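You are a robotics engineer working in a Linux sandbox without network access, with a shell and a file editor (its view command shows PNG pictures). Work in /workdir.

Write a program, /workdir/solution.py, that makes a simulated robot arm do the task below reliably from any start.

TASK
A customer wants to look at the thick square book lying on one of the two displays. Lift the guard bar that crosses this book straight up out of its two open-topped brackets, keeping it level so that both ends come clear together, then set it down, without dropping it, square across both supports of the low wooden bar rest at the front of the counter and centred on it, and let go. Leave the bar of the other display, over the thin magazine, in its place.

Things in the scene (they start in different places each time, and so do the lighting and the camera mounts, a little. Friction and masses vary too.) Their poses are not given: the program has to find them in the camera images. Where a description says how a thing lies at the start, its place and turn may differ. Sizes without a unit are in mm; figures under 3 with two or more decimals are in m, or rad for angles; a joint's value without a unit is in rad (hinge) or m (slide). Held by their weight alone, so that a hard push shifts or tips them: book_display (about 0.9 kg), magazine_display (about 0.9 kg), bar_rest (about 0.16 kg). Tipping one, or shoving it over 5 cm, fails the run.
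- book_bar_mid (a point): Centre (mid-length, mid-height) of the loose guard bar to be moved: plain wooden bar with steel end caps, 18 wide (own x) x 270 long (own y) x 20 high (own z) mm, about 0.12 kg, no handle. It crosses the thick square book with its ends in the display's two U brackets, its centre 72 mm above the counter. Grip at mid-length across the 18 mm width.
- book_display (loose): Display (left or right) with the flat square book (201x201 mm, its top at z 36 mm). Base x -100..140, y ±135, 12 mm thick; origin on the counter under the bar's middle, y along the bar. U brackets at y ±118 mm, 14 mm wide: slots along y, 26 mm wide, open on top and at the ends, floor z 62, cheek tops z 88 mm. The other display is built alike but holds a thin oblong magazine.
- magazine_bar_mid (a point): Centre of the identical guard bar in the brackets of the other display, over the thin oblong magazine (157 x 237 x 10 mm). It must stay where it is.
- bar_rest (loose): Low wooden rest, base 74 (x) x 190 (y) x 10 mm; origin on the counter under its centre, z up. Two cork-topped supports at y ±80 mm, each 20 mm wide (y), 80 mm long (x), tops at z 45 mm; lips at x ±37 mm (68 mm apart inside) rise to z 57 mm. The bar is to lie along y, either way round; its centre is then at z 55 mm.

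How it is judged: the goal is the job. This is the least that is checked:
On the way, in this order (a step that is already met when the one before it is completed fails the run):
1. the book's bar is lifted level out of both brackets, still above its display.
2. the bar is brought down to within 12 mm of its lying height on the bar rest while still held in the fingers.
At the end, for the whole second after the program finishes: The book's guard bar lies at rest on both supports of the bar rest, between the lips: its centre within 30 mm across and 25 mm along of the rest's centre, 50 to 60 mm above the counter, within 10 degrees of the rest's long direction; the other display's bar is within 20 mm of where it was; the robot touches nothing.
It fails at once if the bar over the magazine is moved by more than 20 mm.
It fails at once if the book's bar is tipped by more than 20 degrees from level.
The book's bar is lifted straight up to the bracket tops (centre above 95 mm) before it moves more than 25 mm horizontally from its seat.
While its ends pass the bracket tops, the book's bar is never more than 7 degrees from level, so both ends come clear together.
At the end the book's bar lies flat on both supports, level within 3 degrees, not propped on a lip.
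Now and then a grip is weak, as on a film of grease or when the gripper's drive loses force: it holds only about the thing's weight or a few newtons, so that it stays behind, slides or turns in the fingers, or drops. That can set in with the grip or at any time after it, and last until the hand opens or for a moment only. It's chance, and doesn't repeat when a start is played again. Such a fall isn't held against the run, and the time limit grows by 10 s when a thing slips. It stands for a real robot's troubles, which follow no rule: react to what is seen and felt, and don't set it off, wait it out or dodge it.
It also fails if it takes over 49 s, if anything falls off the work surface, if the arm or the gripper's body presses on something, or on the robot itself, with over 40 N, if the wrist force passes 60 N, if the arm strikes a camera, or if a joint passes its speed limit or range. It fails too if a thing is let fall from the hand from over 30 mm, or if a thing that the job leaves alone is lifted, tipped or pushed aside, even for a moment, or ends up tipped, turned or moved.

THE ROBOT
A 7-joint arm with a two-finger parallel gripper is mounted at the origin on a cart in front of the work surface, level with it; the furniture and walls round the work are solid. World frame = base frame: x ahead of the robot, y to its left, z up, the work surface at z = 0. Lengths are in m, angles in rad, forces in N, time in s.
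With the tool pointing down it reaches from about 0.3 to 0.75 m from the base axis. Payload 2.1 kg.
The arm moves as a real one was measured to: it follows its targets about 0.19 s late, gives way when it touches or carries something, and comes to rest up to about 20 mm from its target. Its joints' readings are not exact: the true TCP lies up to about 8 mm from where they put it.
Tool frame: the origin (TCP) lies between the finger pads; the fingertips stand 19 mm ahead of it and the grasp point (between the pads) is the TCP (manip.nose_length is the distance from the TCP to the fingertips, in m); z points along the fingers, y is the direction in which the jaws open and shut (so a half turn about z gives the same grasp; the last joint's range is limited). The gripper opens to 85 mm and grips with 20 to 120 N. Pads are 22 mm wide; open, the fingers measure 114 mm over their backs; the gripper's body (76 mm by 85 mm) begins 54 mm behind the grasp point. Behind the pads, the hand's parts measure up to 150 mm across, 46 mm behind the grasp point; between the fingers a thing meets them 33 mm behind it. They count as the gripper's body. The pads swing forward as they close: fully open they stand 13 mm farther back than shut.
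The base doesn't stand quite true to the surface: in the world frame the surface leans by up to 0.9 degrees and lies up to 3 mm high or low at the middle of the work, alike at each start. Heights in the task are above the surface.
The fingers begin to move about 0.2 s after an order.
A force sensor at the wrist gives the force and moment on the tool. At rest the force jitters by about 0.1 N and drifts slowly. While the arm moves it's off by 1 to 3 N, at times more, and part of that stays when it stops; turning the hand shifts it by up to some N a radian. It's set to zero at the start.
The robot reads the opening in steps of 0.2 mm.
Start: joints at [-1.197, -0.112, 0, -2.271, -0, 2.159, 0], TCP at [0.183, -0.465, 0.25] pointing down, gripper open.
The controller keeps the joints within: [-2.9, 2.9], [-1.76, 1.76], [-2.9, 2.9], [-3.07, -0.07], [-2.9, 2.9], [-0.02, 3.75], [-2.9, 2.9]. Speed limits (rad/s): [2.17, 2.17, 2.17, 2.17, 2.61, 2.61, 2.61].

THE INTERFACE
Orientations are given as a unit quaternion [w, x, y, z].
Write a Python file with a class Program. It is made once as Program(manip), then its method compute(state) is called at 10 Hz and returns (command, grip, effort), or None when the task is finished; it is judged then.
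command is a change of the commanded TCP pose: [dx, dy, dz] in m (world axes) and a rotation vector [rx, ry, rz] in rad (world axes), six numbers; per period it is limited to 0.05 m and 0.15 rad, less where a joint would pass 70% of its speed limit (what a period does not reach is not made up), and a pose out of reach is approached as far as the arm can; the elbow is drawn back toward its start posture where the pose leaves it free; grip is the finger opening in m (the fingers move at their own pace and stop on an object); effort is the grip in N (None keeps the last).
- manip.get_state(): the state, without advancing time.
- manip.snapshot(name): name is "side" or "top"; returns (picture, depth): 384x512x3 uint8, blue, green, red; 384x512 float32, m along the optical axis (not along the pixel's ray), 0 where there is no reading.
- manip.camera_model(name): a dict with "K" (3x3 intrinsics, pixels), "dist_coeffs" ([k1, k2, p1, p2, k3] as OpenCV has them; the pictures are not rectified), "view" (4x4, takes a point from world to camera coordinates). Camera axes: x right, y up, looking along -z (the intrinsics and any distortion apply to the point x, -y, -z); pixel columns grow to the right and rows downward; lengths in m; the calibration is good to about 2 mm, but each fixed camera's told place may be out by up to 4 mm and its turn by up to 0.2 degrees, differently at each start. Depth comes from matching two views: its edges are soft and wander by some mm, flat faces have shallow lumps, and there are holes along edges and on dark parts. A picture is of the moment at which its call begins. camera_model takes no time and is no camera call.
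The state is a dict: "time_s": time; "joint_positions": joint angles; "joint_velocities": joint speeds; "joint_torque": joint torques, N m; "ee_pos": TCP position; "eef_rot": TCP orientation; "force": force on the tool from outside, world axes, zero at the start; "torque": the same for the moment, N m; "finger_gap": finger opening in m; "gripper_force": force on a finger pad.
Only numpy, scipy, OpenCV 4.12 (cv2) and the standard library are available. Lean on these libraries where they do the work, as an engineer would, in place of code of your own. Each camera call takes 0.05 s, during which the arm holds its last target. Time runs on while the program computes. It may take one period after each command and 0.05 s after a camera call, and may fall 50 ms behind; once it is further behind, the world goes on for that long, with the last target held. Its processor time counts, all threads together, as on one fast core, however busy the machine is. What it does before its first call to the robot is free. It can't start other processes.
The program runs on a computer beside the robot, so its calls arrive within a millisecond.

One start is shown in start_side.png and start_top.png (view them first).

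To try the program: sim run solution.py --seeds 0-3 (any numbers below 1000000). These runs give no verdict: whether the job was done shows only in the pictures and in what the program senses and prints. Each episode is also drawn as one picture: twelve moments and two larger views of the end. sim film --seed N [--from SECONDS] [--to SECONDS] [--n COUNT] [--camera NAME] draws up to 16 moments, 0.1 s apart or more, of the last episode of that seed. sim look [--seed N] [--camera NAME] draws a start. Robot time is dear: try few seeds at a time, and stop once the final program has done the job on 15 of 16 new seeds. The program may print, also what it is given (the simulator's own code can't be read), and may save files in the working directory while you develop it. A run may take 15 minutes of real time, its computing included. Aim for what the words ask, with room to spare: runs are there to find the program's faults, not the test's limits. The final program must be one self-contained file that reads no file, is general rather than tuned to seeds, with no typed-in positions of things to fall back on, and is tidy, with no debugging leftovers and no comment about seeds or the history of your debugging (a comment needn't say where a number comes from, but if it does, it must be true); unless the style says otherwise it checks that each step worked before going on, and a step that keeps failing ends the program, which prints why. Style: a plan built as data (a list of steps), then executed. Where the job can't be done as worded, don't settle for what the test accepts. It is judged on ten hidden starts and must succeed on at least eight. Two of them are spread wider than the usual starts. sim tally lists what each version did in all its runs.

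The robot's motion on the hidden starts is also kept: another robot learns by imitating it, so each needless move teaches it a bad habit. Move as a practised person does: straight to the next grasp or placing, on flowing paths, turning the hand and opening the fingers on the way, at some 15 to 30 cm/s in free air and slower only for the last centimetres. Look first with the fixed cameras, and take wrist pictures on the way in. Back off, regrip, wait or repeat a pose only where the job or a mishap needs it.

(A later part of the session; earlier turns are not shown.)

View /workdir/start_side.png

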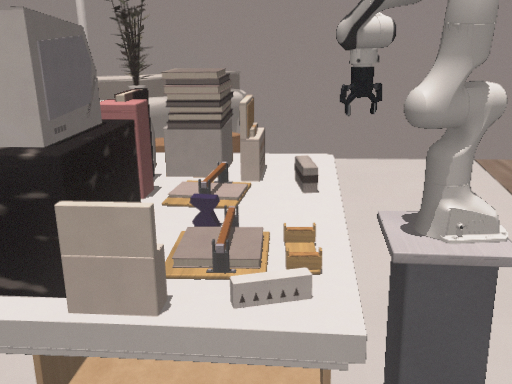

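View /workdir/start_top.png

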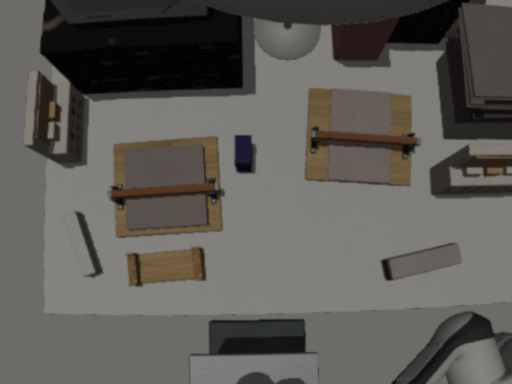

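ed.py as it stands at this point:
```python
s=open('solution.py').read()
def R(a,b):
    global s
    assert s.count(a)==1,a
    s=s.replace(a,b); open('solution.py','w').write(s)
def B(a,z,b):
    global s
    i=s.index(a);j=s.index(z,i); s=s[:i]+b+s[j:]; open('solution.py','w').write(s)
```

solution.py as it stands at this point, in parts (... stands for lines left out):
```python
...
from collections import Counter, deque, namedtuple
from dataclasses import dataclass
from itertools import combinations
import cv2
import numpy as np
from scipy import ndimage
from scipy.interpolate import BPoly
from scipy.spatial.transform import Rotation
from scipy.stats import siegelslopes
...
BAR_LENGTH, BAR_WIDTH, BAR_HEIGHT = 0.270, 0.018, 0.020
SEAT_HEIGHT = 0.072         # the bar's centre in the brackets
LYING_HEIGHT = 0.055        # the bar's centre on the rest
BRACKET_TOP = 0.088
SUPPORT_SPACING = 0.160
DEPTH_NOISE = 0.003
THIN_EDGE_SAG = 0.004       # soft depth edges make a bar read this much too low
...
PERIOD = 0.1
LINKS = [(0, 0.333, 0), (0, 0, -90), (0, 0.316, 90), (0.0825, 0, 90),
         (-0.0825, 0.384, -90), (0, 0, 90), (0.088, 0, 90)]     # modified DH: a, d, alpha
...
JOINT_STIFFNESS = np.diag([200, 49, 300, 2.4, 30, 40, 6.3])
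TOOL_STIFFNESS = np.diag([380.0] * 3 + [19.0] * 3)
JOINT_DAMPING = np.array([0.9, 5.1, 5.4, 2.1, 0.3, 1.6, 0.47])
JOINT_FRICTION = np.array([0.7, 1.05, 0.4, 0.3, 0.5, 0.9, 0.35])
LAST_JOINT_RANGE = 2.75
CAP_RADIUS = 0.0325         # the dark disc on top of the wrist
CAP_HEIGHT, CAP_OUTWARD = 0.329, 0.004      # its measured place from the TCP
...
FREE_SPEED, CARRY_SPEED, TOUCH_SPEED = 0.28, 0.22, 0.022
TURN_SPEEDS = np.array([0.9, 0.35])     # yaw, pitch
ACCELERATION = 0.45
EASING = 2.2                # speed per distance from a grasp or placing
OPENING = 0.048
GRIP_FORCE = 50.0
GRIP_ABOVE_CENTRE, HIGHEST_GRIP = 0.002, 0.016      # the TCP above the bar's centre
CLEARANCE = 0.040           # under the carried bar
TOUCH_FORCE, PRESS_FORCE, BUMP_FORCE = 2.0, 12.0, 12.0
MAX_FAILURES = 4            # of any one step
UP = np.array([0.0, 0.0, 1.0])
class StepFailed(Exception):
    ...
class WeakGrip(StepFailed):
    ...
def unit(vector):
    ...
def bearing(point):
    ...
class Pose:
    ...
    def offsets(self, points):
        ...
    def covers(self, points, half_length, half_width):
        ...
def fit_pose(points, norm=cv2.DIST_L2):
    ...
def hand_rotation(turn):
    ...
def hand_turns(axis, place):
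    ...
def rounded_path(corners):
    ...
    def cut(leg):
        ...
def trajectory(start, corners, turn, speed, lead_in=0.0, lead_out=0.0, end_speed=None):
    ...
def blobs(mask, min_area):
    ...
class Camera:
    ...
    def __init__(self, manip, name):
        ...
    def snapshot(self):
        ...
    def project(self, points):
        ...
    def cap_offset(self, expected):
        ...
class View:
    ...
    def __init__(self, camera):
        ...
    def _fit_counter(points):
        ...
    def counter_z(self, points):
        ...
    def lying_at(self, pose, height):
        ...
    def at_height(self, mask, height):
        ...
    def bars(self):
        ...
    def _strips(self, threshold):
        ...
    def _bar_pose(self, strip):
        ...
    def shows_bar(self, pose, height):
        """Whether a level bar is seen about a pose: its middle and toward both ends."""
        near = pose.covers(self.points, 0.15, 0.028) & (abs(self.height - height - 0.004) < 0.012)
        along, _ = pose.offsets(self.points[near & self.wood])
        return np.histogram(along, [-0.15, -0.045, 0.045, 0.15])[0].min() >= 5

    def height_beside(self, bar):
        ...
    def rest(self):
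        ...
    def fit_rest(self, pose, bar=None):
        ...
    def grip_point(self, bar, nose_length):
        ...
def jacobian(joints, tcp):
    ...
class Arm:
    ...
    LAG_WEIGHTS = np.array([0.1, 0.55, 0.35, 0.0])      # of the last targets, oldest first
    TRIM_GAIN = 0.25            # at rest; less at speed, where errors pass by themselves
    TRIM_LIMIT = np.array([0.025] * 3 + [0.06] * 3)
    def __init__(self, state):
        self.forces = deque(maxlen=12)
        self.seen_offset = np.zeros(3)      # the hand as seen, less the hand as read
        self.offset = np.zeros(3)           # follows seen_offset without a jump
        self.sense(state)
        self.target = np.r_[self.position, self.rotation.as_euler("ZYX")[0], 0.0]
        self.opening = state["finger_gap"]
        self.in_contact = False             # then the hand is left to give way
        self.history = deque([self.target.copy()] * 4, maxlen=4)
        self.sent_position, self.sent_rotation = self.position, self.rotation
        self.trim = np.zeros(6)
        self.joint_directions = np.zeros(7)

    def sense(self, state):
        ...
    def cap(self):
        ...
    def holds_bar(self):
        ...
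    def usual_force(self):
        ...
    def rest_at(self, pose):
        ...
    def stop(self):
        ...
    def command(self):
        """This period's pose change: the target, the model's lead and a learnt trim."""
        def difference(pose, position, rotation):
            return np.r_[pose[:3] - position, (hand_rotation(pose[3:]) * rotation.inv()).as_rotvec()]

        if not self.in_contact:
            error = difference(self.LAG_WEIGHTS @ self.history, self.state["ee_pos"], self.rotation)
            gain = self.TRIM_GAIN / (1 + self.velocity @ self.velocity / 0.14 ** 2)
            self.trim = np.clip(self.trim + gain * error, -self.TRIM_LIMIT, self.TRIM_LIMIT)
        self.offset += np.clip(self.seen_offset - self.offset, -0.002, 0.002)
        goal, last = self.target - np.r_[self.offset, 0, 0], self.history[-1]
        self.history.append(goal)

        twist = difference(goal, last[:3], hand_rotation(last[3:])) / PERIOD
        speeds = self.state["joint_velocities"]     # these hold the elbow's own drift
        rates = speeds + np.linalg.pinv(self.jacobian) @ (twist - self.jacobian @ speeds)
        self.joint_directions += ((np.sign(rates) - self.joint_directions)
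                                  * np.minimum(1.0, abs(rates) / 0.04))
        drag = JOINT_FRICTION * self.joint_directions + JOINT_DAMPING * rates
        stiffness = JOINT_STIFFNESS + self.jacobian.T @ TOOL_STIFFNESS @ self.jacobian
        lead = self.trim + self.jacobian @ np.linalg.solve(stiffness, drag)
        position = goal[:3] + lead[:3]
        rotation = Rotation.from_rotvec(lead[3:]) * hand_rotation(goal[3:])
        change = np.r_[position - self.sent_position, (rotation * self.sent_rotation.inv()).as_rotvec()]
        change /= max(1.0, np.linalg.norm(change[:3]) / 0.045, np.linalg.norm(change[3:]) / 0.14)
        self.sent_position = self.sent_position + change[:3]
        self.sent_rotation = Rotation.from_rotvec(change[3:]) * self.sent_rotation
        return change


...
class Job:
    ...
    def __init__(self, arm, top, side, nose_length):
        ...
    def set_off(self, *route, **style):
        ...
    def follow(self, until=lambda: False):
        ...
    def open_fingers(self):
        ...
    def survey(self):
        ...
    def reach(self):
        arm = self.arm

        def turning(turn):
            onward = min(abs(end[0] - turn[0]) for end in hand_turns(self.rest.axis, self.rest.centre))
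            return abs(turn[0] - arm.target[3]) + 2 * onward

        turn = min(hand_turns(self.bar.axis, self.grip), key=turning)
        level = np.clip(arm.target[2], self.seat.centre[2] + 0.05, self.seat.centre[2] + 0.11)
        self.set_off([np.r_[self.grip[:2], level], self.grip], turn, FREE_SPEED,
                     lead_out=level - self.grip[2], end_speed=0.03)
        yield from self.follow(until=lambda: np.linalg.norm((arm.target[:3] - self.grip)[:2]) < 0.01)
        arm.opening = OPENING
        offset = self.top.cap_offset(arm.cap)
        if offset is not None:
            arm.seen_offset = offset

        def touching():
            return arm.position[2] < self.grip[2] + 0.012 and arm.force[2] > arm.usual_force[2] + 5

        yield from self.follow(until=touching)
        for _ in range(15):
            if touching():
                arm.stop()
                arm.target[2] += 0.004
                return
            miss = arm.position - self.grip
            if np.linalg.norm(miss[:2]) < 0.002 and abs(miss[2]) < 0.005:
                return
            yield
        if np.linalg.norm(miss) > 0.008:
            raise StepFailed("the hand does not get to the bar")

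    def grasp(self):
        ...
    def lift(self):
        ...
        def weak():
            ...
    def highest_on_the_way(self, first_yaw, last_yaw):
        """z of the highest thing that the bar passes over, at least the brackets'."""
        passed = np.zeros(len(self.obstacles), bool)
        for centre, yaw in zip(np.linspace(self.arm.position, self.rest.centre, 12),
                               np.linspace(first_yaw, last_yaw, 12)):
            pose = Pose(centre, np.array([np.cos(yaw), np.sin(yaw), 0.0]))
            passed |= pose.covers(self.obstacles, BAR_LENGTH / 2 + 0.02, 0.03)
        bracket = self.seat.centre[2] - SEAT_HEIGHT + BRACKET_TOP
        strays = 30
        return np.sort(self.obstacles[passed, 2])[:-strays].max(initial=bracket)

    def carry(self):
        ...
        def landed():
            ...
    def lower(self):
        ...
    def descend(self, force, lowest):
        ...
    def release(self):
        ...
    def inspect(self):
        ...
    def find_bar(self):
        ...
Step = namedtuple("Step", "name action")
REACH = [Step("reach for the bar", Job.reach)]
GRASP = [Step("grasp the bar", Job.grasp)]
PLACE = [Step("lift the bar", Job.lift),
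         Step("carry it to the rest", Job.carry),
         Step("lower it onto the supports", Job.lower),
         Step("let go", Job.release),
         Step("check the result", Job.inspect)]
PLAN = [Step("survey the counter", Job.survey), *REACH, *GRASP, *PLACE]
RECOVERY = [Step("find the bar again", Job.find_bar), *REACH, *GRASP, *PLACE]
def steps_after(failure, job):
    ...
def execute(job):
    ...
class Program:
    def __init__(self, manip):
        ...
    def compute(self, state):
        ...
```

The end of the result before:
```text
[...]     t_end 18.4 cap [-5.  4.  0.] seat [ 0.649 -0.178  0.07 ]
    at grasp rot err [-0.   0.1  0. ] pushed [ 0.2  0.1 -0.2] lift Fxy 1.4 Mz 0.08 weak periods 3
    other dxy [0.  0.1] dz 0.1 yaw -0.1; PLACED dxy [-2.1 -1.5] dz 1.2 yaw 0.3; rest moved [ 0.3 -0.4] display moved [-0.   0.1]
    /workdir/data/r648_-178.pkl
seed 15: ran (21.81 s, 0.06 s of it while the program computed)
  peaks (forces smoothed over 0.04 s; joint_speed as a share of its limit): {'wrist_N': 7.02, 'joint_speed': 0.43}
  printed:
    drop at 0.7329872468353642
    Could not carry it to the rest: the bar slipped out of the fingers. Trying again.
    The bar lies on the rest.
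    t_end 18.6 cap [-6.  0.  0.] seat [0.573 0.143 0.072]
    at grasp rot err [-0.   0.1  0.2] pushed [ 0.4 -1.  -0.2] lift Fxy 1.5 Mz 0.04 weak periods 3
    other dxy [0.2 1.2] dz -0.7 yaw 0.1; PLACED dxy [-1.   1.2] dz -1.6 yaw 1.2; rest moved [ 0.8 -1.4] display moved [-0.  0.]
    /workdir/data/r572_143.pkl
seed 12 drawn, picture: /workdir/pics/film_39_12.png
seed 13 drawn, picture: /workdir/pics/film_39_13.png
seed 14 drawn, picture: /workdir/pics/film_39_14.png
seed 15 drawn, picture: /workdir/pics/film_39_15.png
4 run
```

```bash
cd /workdir; python3 - <<'E'
from ed import *
R("[-0.15, -0.045, 0.045, 0.15]","[-0.15, -0.06, 0.06, 0.15]")
R('''            return np.r_[pose[:3] - position, (hand_rotation(pose[3:]) * rotation.inv()).as_rotvec()]
''','''            turn = hand_rotation(pose[3:]) * rotation.inv()
            return np.r_[pose[:3] - position, turn.as_rotvec()]
''')
R("self.sent_position, (rotation * self","self.sent_position,\n                       (rotation * self")
R("            onward = min(abs(end[0] - turn[0]) for end in hand_turns(self.rest.axis, self.rest.centre))\n","            ends = hand_turns(self.rest.axis, self.rest.centre)\n            onward = min(abs(end[0] - turn[0]) for end in ends)\n")
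R("until=lambda: np.linalg.norm((arm.target[:3] - self.grip)[:2]) < 0.01)","until=lambda: np.linalg.norm(arm.target[:2] - self.grip[:2]) < 0.01)")
R("        strays = 30\n","        strays = 30     # the highest few points may be noise\n")
E
sim run solution.py --seeds 100-107; sim run solution.py --seeds 108-115; sim tally | tail -4
python3 - <<'E'
import glob,cv2,numpy as np
T=[]
for s in range(100,116):
    im=cv2.imread(glob.glob(f'pics/film_*_{s}.png')[0]); t=np.hstack([cv2.resize(im[740:1040,90:510],(336,240)),cv2.resize(im[820:980,790:1010],(330,240),interpolation=cv2.INTER_CUBIC)]); cv2.putText(t,str(s),(5,20),0,.7,(0,255,255),2); T.append(t)
T+=[T[0]*0]*2
cv2.imwrite('pics/ends.png',np.vstack([np.hstack(T[i:i+3]) for i in range(0,18,3)]))
E
```

View /workdir/pics/ends.png

```text
seed 100: ran (12.3 s, 0.05 s of it while the program computed)
  peaks (forces smoothed over 0.04 s; joint_speed as a share of its limit): {'wrist_N': 7.26, 'joint_speed': 0.4}
  printed:
    The bar lies on the rest.
seed 101: ran (11.01 s, 0.06 s of it while the program computed)
  peaks (forces smoothed over 0.04 s; joint_speed as a share of its limit): {'wrist_N': 7.53, 'joint_speed': 0.34}
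  printed:
    The bar lies on the rest.
seed 102: ran (11.91 s, 0.06 s of it while the program computed)
  peaks (forces smoothed over 0.04 s; joint_speed as a share of its limit): {'wrist_N': 6.05, 'joint_speed': 0.39}
  printed:
    The bar lies on the rest.
seed 103: ran (12.11 s, 0.06 s of it while the program computed)
  peaks (forces smoothed over 0.04 s; joint_speed as a share of its limit): {'wrist_N': 4.38, 'joint_speed': 0.36}
  printed:
    The bar lies on the rest.
seed 104: ran (12.2 s, 0.05 s of it while the program computed)
  peaks (forces smoothed over 0.04 s; joint_speed as a share of its limit): {'wrist_N': 7.81, 'joint_speed': 0.4}
  printed:
    The bar lies on the rest.
seed 105: ran (12.01 s, 0.06 s of it while the program computed)
  peaks (forces smoothed over 0.04 s; joint_speed as a share of its limit): {'wrist_N': 7.18, 'joint_speed': 0.36}
  printed:
    The bar lies on the rest.
seed 106: ran (11.0 s, 0.05 s of it while the program computed)
  peaks (forces smoothed over 0.04 s; joint_speed as a share of its limit): {'wrist_N': 7.6, 'joint_speed': 0.35}
  printed:
    The bar lies on the rest.
seed 107: ran (12.45 s)
  peaks (forces smoothed over 0.04 s; joint_speed as a share of its limit): {'wrist_N': 7.25, 'joint_speed': 0.33}
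  printed:
    The bar lies on the rest.
seed 100 drawn, picture: /workdir/pics/film_47_100.png
seed 101 drawn, picture: /workdir/pics/film_47_101.png
seed 102 drawn, picture: /workdir/pics/film_47_102.png
seed 103 drawn, picture: /workdir/pics/film_47_103.png
seed 104 drawn, picture: /workdir/pics/film_47_104.png
seed 105 drawn, picture: /workdir/pics/film_47_105.png
seed 106 drawn, picture: /workdir/pics/film_47_106.png
seed 107 drawn, picture: /workdir/pics/film_47_107.png
8 run
seed 108: ran (12.3 s, 0.05 s of it while the program computed)
  peaks (forces smoothed over 0.04 s; joint_speed as a share of its limit): {'wrist_N': 7.5, 'joint_speed': 0.38}
  printed:
    The bar lies on the rest.
seed 109: ran (12.6 s, 0.05 s of it while the program computed)
  peaks (forces smoothed over 0.04 s; joint_speed as a share of its limit): {'wrist_N': 7.02, 'joint_speed': 0.37}
  printed:
    Could not check the result: the side camera does not show the bar on the rest. Trying again.
    The bar lies on the rest.
seed 110: ran (11.41 s, 0.06 s of it while the program computed)
  peaks (forces smoothed over 0.04 s; joint_speed as a share of its limit): {'wrist_N': 7.5, 'joint_speed': 0.35}
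  printed:
    The bar lies on the rest.
seed 111: ran (12.0 s, 0.05 s of it while the program computed)
  peaks (forces smoothed over 0.04 s; joint_speed as a share of its limit): {'wrist_N': 7.65, 'joint_speed': 0.35}
  printed:
    The bar lies on the rest.
seed 112: ran (11.95 s)
  peaks (forces smoothed over 0.04 s; joint_speed as a share of its limit): {'wrist_N': 7.21, 'joint_speed': 0.4}
  printed:
    The bar lies on the rest.
seed 113: ran (12.45 s)
  peaks (forces smoothed over 0.04 s; joint_speed as a share of its limit): {'wrist_N': 8.42, 'joint_speed': 0.38}
  printed:
    The bar lies on the rest.
seed 114: ran (11.35 s)
  peaks (forces smoothed over 0.04 s; joint_speed as a share of its limit): {'wrist_N': 7.22, 'joint_speed': 0.32}
  printed:
    The bar lies on the rest.
seed 115: ran (11.8 s, 0.05 s of it while the program computed)
  peaks (forces smoothed over 0.04 s; joint_speed as a share of its limit): {'wrist_N': 4.08, 'joint_speed': 0.31}
  printed:
    The bar lies on the rest.
seed 108 drawn, picture: /workdir/pics/film_55_108.png
seed 109 drawn, picture: /workdir/pics/film_55_109.png
seed 110 drawn, picture: /workdir/pics/film_55_110.png
seed 111 drawn, picture: /workdir/pics/film_55_111.png
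seed 112 drawn, picture: /workdir/pics/film_55_112.png
seed 113 drawn, picture: /workdir/pics/film_55_113.png
seed 114 drawn, picture: /workdir/pics/film_55_114.png
seed 115 drawn, picture: /workdir/pics/film_55_115.png
8 run
version 9, dev1.py: 3 runs, on seeds 6-8; peak wrist force 11 N, highest fall 89 mm, largest shift of a thing to be left alone 0 mm
version 10, dev1.py: 1 runs, on seeds 7; peak wrist force 6 N, highest fall 51 mm, largest shift of a thing to be left alone 0 mm
version 11, dev1.py: 4 runs, on seeds 12-15; peak wrist force 10 N, highest fall 99 mm, largest shift of a thing to be left alone 0 mm
version 12, solution.py as it stands: 16 runs, on seeds 100-115; peak wrist force 8 N, highest fall 0 mm, largest shift of a thing to be left alone 0 mm
```

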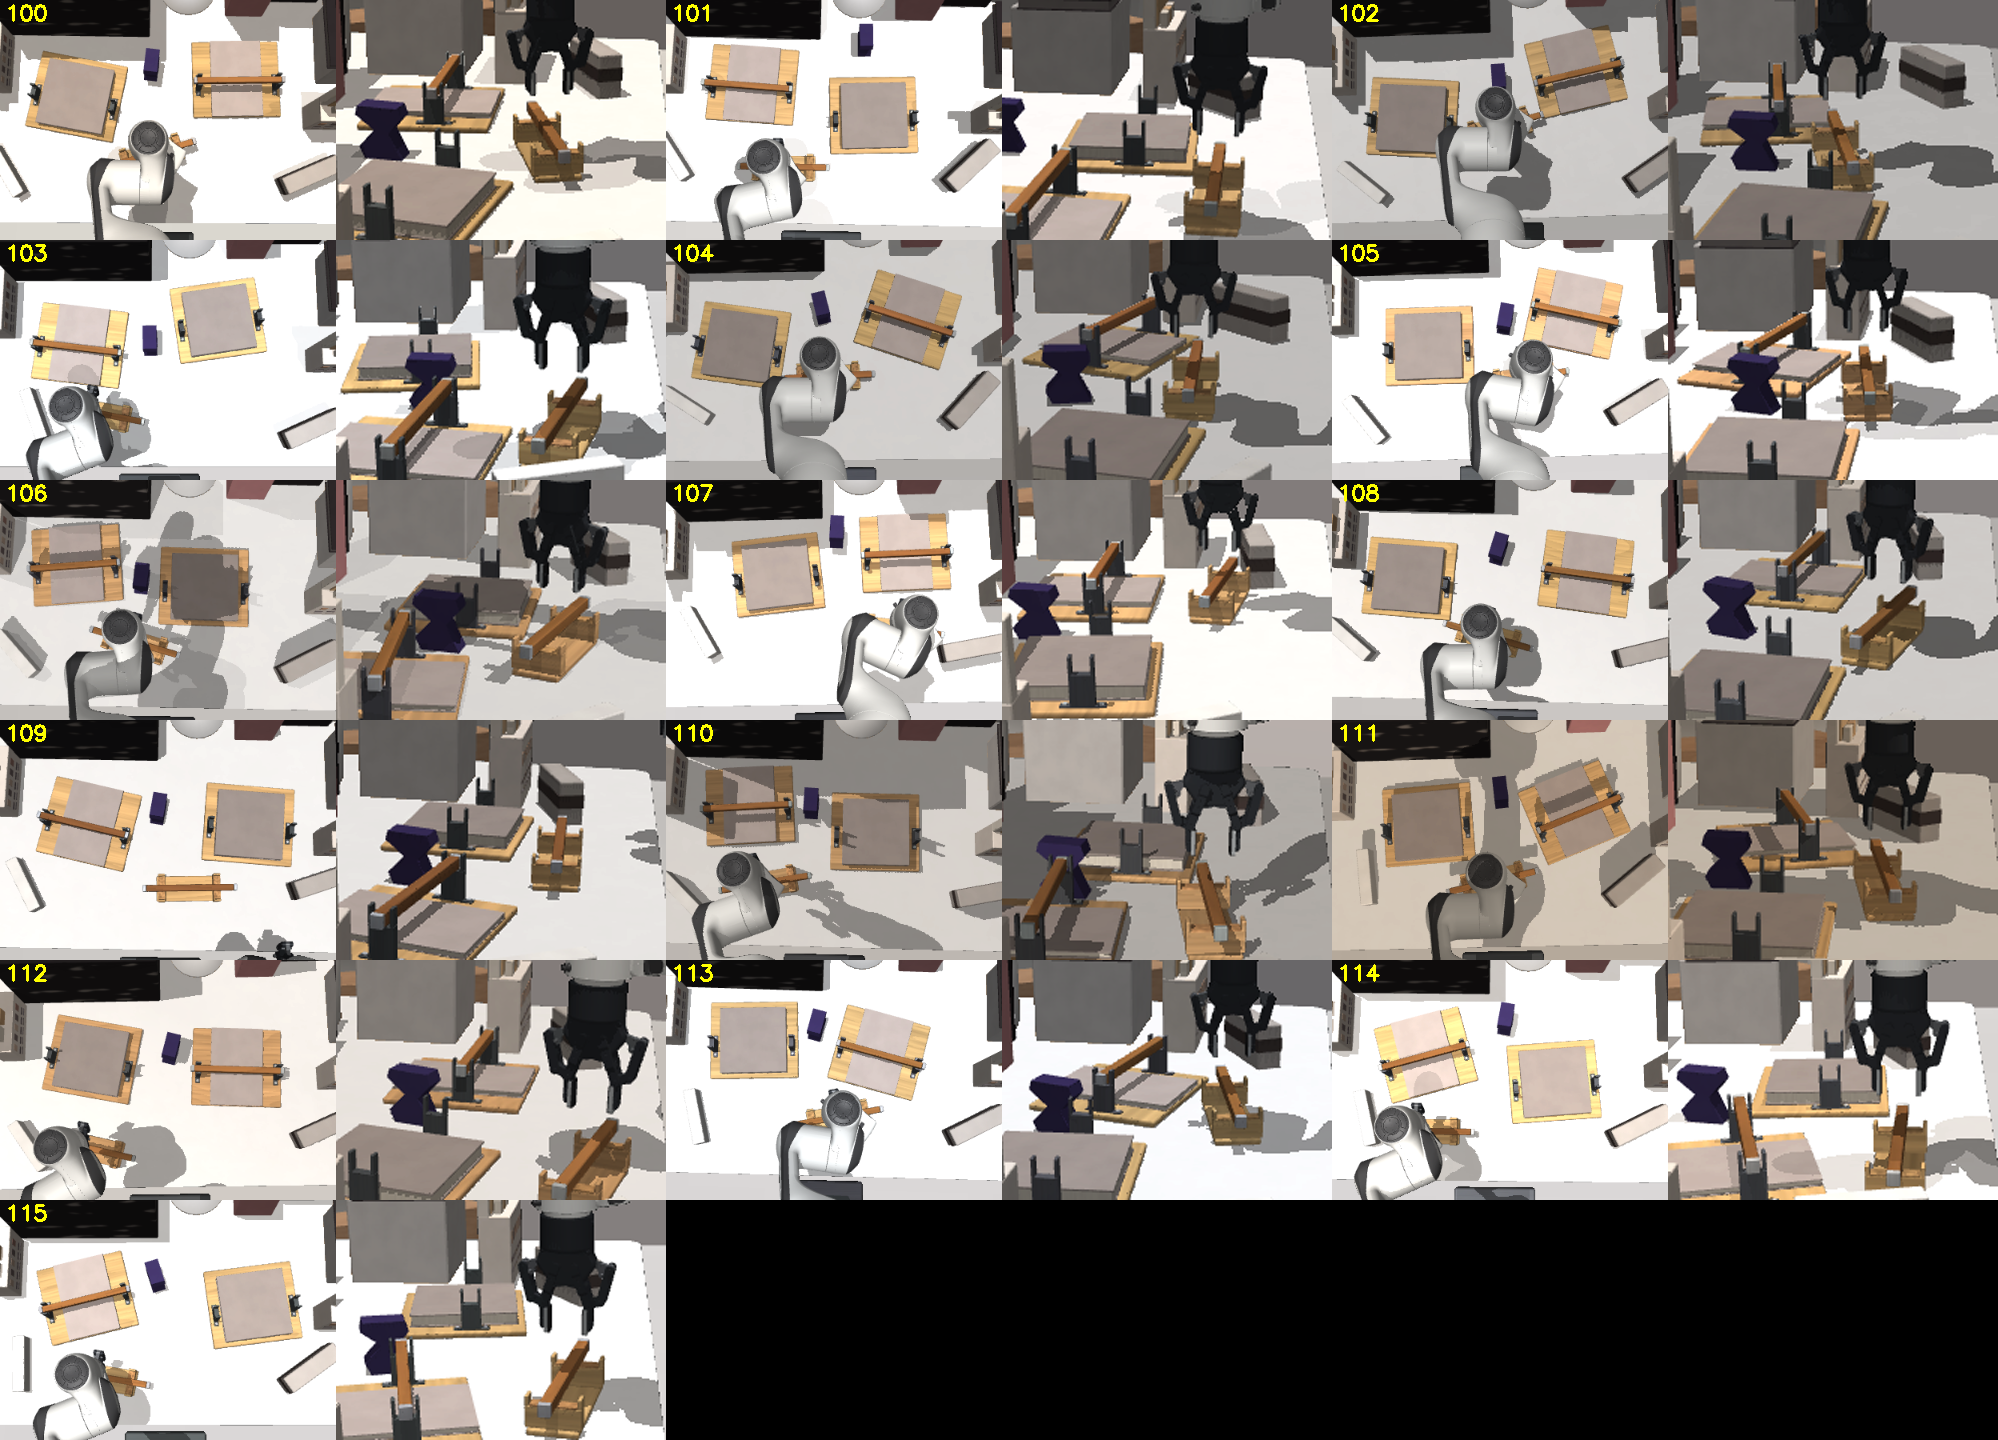

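```bash
cd /workdir; cp solution.py v12.py; python3 - <<'E'
from ed import *
R("def shows_bar(self, pose, height):","def shows_bar(self, pose, height, ends):")
R("its middle and toward both ends.","its middle and so many of its ends.")
R("        return np.histogram(along, [-0.15, -0.06, 0.06, 0.15])[0].min() >= 5\n","        seen = np.histogram(along, [-0.15, -0.06, 0.06, 0.15])[0] >= 5\n        return seen[1] and seen[::2].sum() >= ends\n")
R("shows_bar(self.rest, LYING_HEIGHT)","shows_bar(self.rest, LYING_HEIGHT, ends=1)")
R("shows_bar(self.seat, SEAT_HEIGHT)","shows_bar(self.seat, SEAT_HEIGHT, ends=2)")
E
python3 - <<'E'
import pickle,glob,numpy as np
from solution import *
class M:
    def __init__(s,d,p): s.d=d;s.p=p
    def camera_model(s,n): return s.d[n+'_m']
    def snapshot(s,n): return s.p
V=lambda d,p,n:View(Camera(M(d,p),n))
def H(s,r):
    near=r.covers(s.points,.15,.028)&(abs(s.height-.059)<.012)&s.wood
    return bool(s.shows_bar(r,.055,1)),np.histogram(r.offsets(s.points[near])[0],[-.15,-.06,.06,.15])[0].tolist()
print('empty',[H(V(d,d['side'][0],'side'),V(d,d['top'][0],'top').rest()) for d in(pickle.load(open(f'data/s{i}.pkl','rb')) for i in range(12))])
for f in ['data/bad7.pkl']+glob.glob('data/r*.pkl'):
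    d=pickle.load(open(f,'rb')); p=[p for p in d['pics'] if p[0]=='inspect'][0]; print(f,H(V(d,p[3],'side'),V(d,d['pics'][0][3],'top').rest()))
E
```

```text
empty [(False, [0, 0, 0]), (False, [0, 0, 0]), (False, [0, 0, 0]), (False, [0, 0, 0]), (False, [0, 0, 0]), (False, [0, 0, 0]), (False, [0, 0, 0]), (False, [0, 0, 0]), (False, [0, 0, 0]), (False, [0, 0, 0]), (False, [0, 0, 0]), (False, [0, 0, 0])]
data/bad7.pkl (False, [0, 55, 4])
data/r546_-276.pkl (True, [35, 75, 56])
data/r523_261.pkl (True, [34, 55, 21])
data/r611_-163.pkl (True, [44, 72, 35])
data/r572_225.pkl (True, [23, 79, 58])
data/r562_-269.pkl (True, [44, 125, 42])
data/r664_-194.pkl (True, [40, 180, 129])
data/r637_-232.pkl (True, [59, 98, 90])
data/r522_262.pkl (True, [52, 110, 24])
data/r636_267.pkl (True, [36, 116, 65])
data/r621_201.pkl (True, [64, 131, 40])
data/r644_167.pkl (True, [27, 23, 3])
data/r636_266.pkl (True, [25, 89, 47])
data/r572_143.pkl (True, [31, 61, 38])
data/r602_233.pkl (True, [22, 142, 61])
data/r622_201.pkl (True, [61, 129, 31])
data/r552_-265.pkl (True, [53, 142, 90])
data/r648_-178.pkl (True, [21, 71, 45])
```

```bash
cd /workdir; python3 - <<'E'
from ed import *
R("[0] >= 5\n        return seen","[0] >= 12 / ends\n        return seen")
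E
sim run solution.py --seeds 109; sim run solution.py --seeds 116-118; sim tally
python3 - <<'E'
import glob,cv2,os,numpy as np
T=[cv2.imread(max(glob.glob(f'pics/film_*_{s}.png'),key=os.path.getmtime))[675:] for s in(109,116,117,118)]
cv2.imwrite('pics/ends.png',np.vstack(T))
E
mkdir -p dev; for f in *.py; do [ $f = solution.py ] || mv $f dev/; done; sed -n 1,62p solution.py; grep -nE "seed|pickle|open\(" solution.py
```

View /workdir/pics/ends.png

```text
seed 109: ran (10.75 s)
  peaks (forces smoothed over 0.04 s; joint_speed as a share of its limit): {'wrist_N': 4.25, 'joint_speed': 0.37}
  printed:
    The bar lies on the rest.
seed 109 drawn, picture: /workdir/pics/film_56_109.png
1 run
seed 116: ran (11.82 s, 0.07 s of it while the program computed)
  peaks (forces smoothed over 0.04 s; joint_speed as a share of its limit): {'wrist_N': 7.87, 'joint_speed': 0.35}
  printed:
    The bar lies on the rest.
seed 117: ran (12.3 s, 0.05 s of it while the program computed)
  peaks (forces smoothed over 0.04 s; joint_speed as a share of its limit): {'wrist_N': 7.86, 'joint_speed': 0.38}
  printed:
    The bar lies on the rest.
seed 118: ran (11.3 s, 0.05 s of it while the program computed)
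  peaks (forces smoothed over 0.04 s; joint_speed as a share of its limit): {'wrist_N': 7.6, 'joint_speed': 0.38}
  printed:
    The bar lies on the rest.
seed 116 drawn, picture: /workdir/pics/film_59_116.png
seed 117 drawn, picture: /workdir/pics/film_59_117.png
seed 118 drawn, picture: /workdir/pics/film_59_118.png
3 run
versions 1-1: 12 runs
version 2, exp.py: 2 runs, on seeds 0-1; peak wrist force 6 N, highest fall 0 mm, largest shift of a thing to be left alone 0 mm
version 3, dev.py: 2 runs, on seeds 10-11; peak wrist force 11 N, highest fall 0 mm, largest shift of a thing to be left alone 0 mm
version 4, dev.py: 2 runs, on seeds 9-10; peak wrist force 8 N, highest fall 0 mm, largest shift of a thing to be left alone 0 mm
version 5, dev.py: 7 runs, on seeds 2-8; peak wrist force 8 N, highest fall 0 mm, largest shift of a thing to be left alone 0 mm
version 6, dev1.py: 4 runs, on seeds 2-5; peak wrist force 17 N, highest fall 105 mm, largest shift of a thing to be left alone 0 mm
version 7, dev2.py: 1 runs, on seeds 7; peak wrist force 7 N, highest fall 1 mm, largest shift of a thing to be left alone 0 mm
version 8, dev2.py: 1 runs, on seeds 7; peak wrist force 16 N, highest fall 0 mm, largest shift of a thing to be left alone 0 mm
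version 9, dev1.py: 3 runs, on seeds 6-8; peak wrist force 11 N, highest fall 89 mm, largest shift of a thing to be left alone 0 mm
version 10, dev1.py: 1 runs, on seeds 7; peak wrist force 6 N, highest fall 51 mm, largest shift of a thing to be left alone 0 mm
version 11, dev1.py: 4 runs, on seeds 12-15; peak wrist force 10 N, highest fall 99 mm, largest shift of a thing to be left alone 0 mm
version 12, solution.py: 16 runs, on seeds 100-115; peak wrist force 8 N, highest fall 0 mm, largest shift of a thing to be left alone 0 mm
version 13, solution.py as it stands: 4 runs, on seeds 109,116-118; peak wrist force 8 N, highest fall 0 mm, largest shift of a thing to be left alone 0 mm
"""Lift the guard bar off the book's display and lay it on the bar rest.

The top camera finds the bars and the rest, and on the way in also the wrist,
which ties its pictures to the joint readings. The finger gap tells whether the
bar is held, the wrist force when it is down, and the side camera checks the
result. The steps are listed in PLAN, near the end of the file.
"""
from collections import Counter, deque, namedtuple
from dataclasses import dataclass
from itertools import combinations

import cv2
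import numpy as np
from scipy import ndimage
from scipy.interpolate import BPoly
from scipy.spatial.transform import Rotation
from scipy.stats import siegelslopes

# The things (m).
BAR_LENGTH, BAR_WIDTH, BAR_HEIGHT = 0.270, 0.018, 0.020
SEAT_HEIGHT = 0.072         # the bar's centre in the brackets
LYING_HEIGHT = 0.055        # the bar's centre on the rest
BRACKET_TOP = 0.088
SUPPORT_SPACING = 0.160
DEPTH_NOISE = 0.003
THIN_EDGE_SAG = 0.004       # soft depth edges make a bar read this much too low

# The robot.
PERIOD = 0.1
LINKS = [(0, 0.333, 0), (0, 0, -90), (0, 0.316, 90), (0.0825, 0, 90),
         (-0.0825, 0.384, -90), (0, 0, 90), (0.088, 0, 90)]     # modified DH: a, d, alpha
# A spring-and-friction model of how the arm trails its targets, fitted to logged motion.
JOINT_STIFFNESS = np.diag([200, 49, 300, 2.4, 30, 40, 6.3])
TOOL_STIFFNESS = np.diag([380.0] * 3 + [19.0] * 3)
JOINT_DAMPING = np.array([0.9, 5.1, 5.4, 2.1, 0.3, 1.6, 0.47])
JOINT_FRICTION = np.array([0.7, 1.05, 0.4, 0.3, 0.5, 0.9, 0.35])
LAST_JOINT_RANGE = 2.75
CAP_RADIUS = 0.0325         # the dark disc on top of the wrist
CAP_HEIGHT, CAP_OUTWARD = 0.329, 0.004      # its measured place from the TCP

# Motion and touch (m, rad, s, N).
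FREE_SPEED, CARRY_SPEED, TOUCH_SPEED = 0.28, 0.22, 0.022
TURN_SPEEDS = np.array([0.9, 0.35])     # yaw, pitch
ACCELERATION = 0.45
EASING = 2.2                # speed per distance from a grasp or placing
OPENING = 0.048
GRIP_FORCE = 50.0
GRIP_ABOVE_CENTRE, HIGHEST_GRIP = 0.002, 0.016      # the TCP above the bar's centre
CLEARANCE = 0.040           # under the carried bar
TOUCH_FORCE, PRESS_FORCE, BUMP_FORCE = 2.0, 12.0, 12.0
MAX_FAILURES = 4            # of any one step

UP = np.array([0.0, 0.0, 1.0])


class StepFailed(Exception):
    """A step's check did not hold; the text says why."""


class WeakGrip(StepFailed):
    """The grip gave way at once; the bar lies between the reopened fingers."""
```

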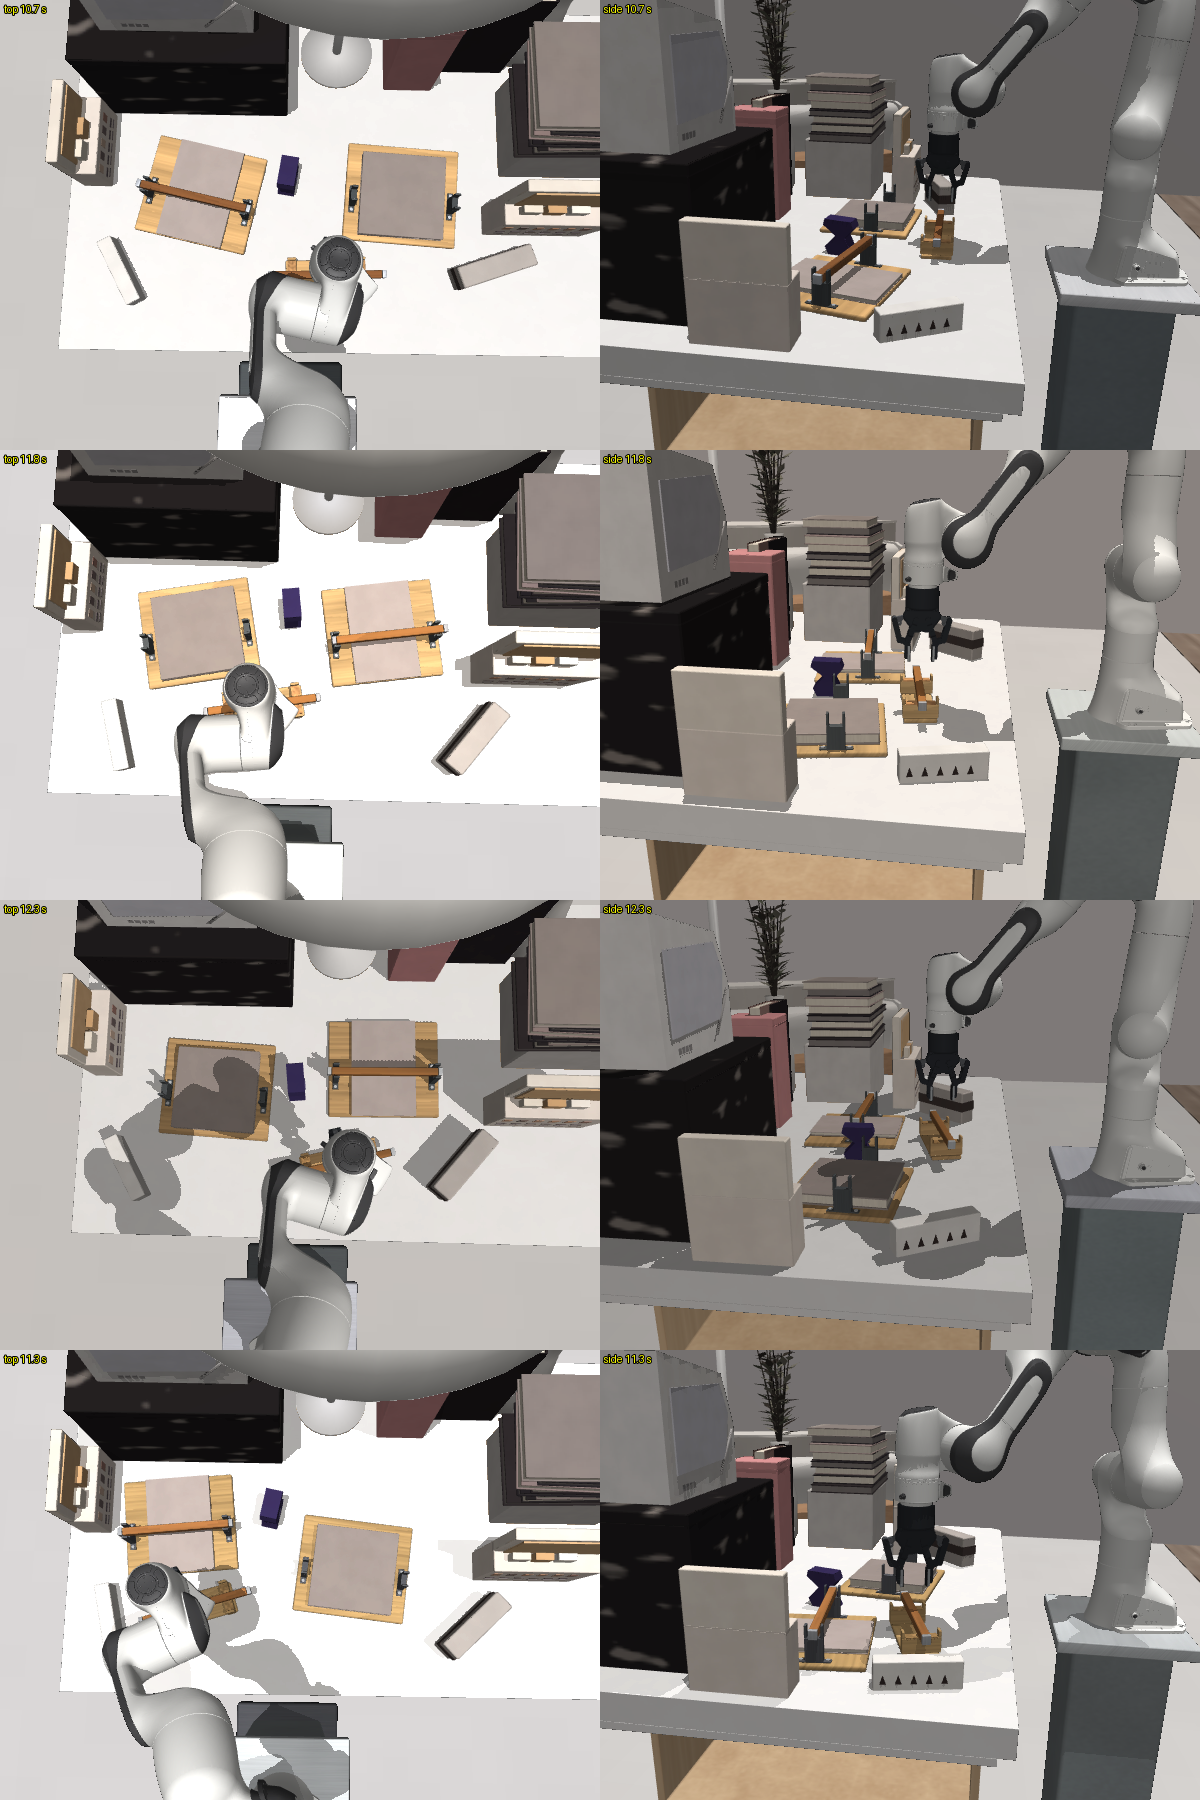

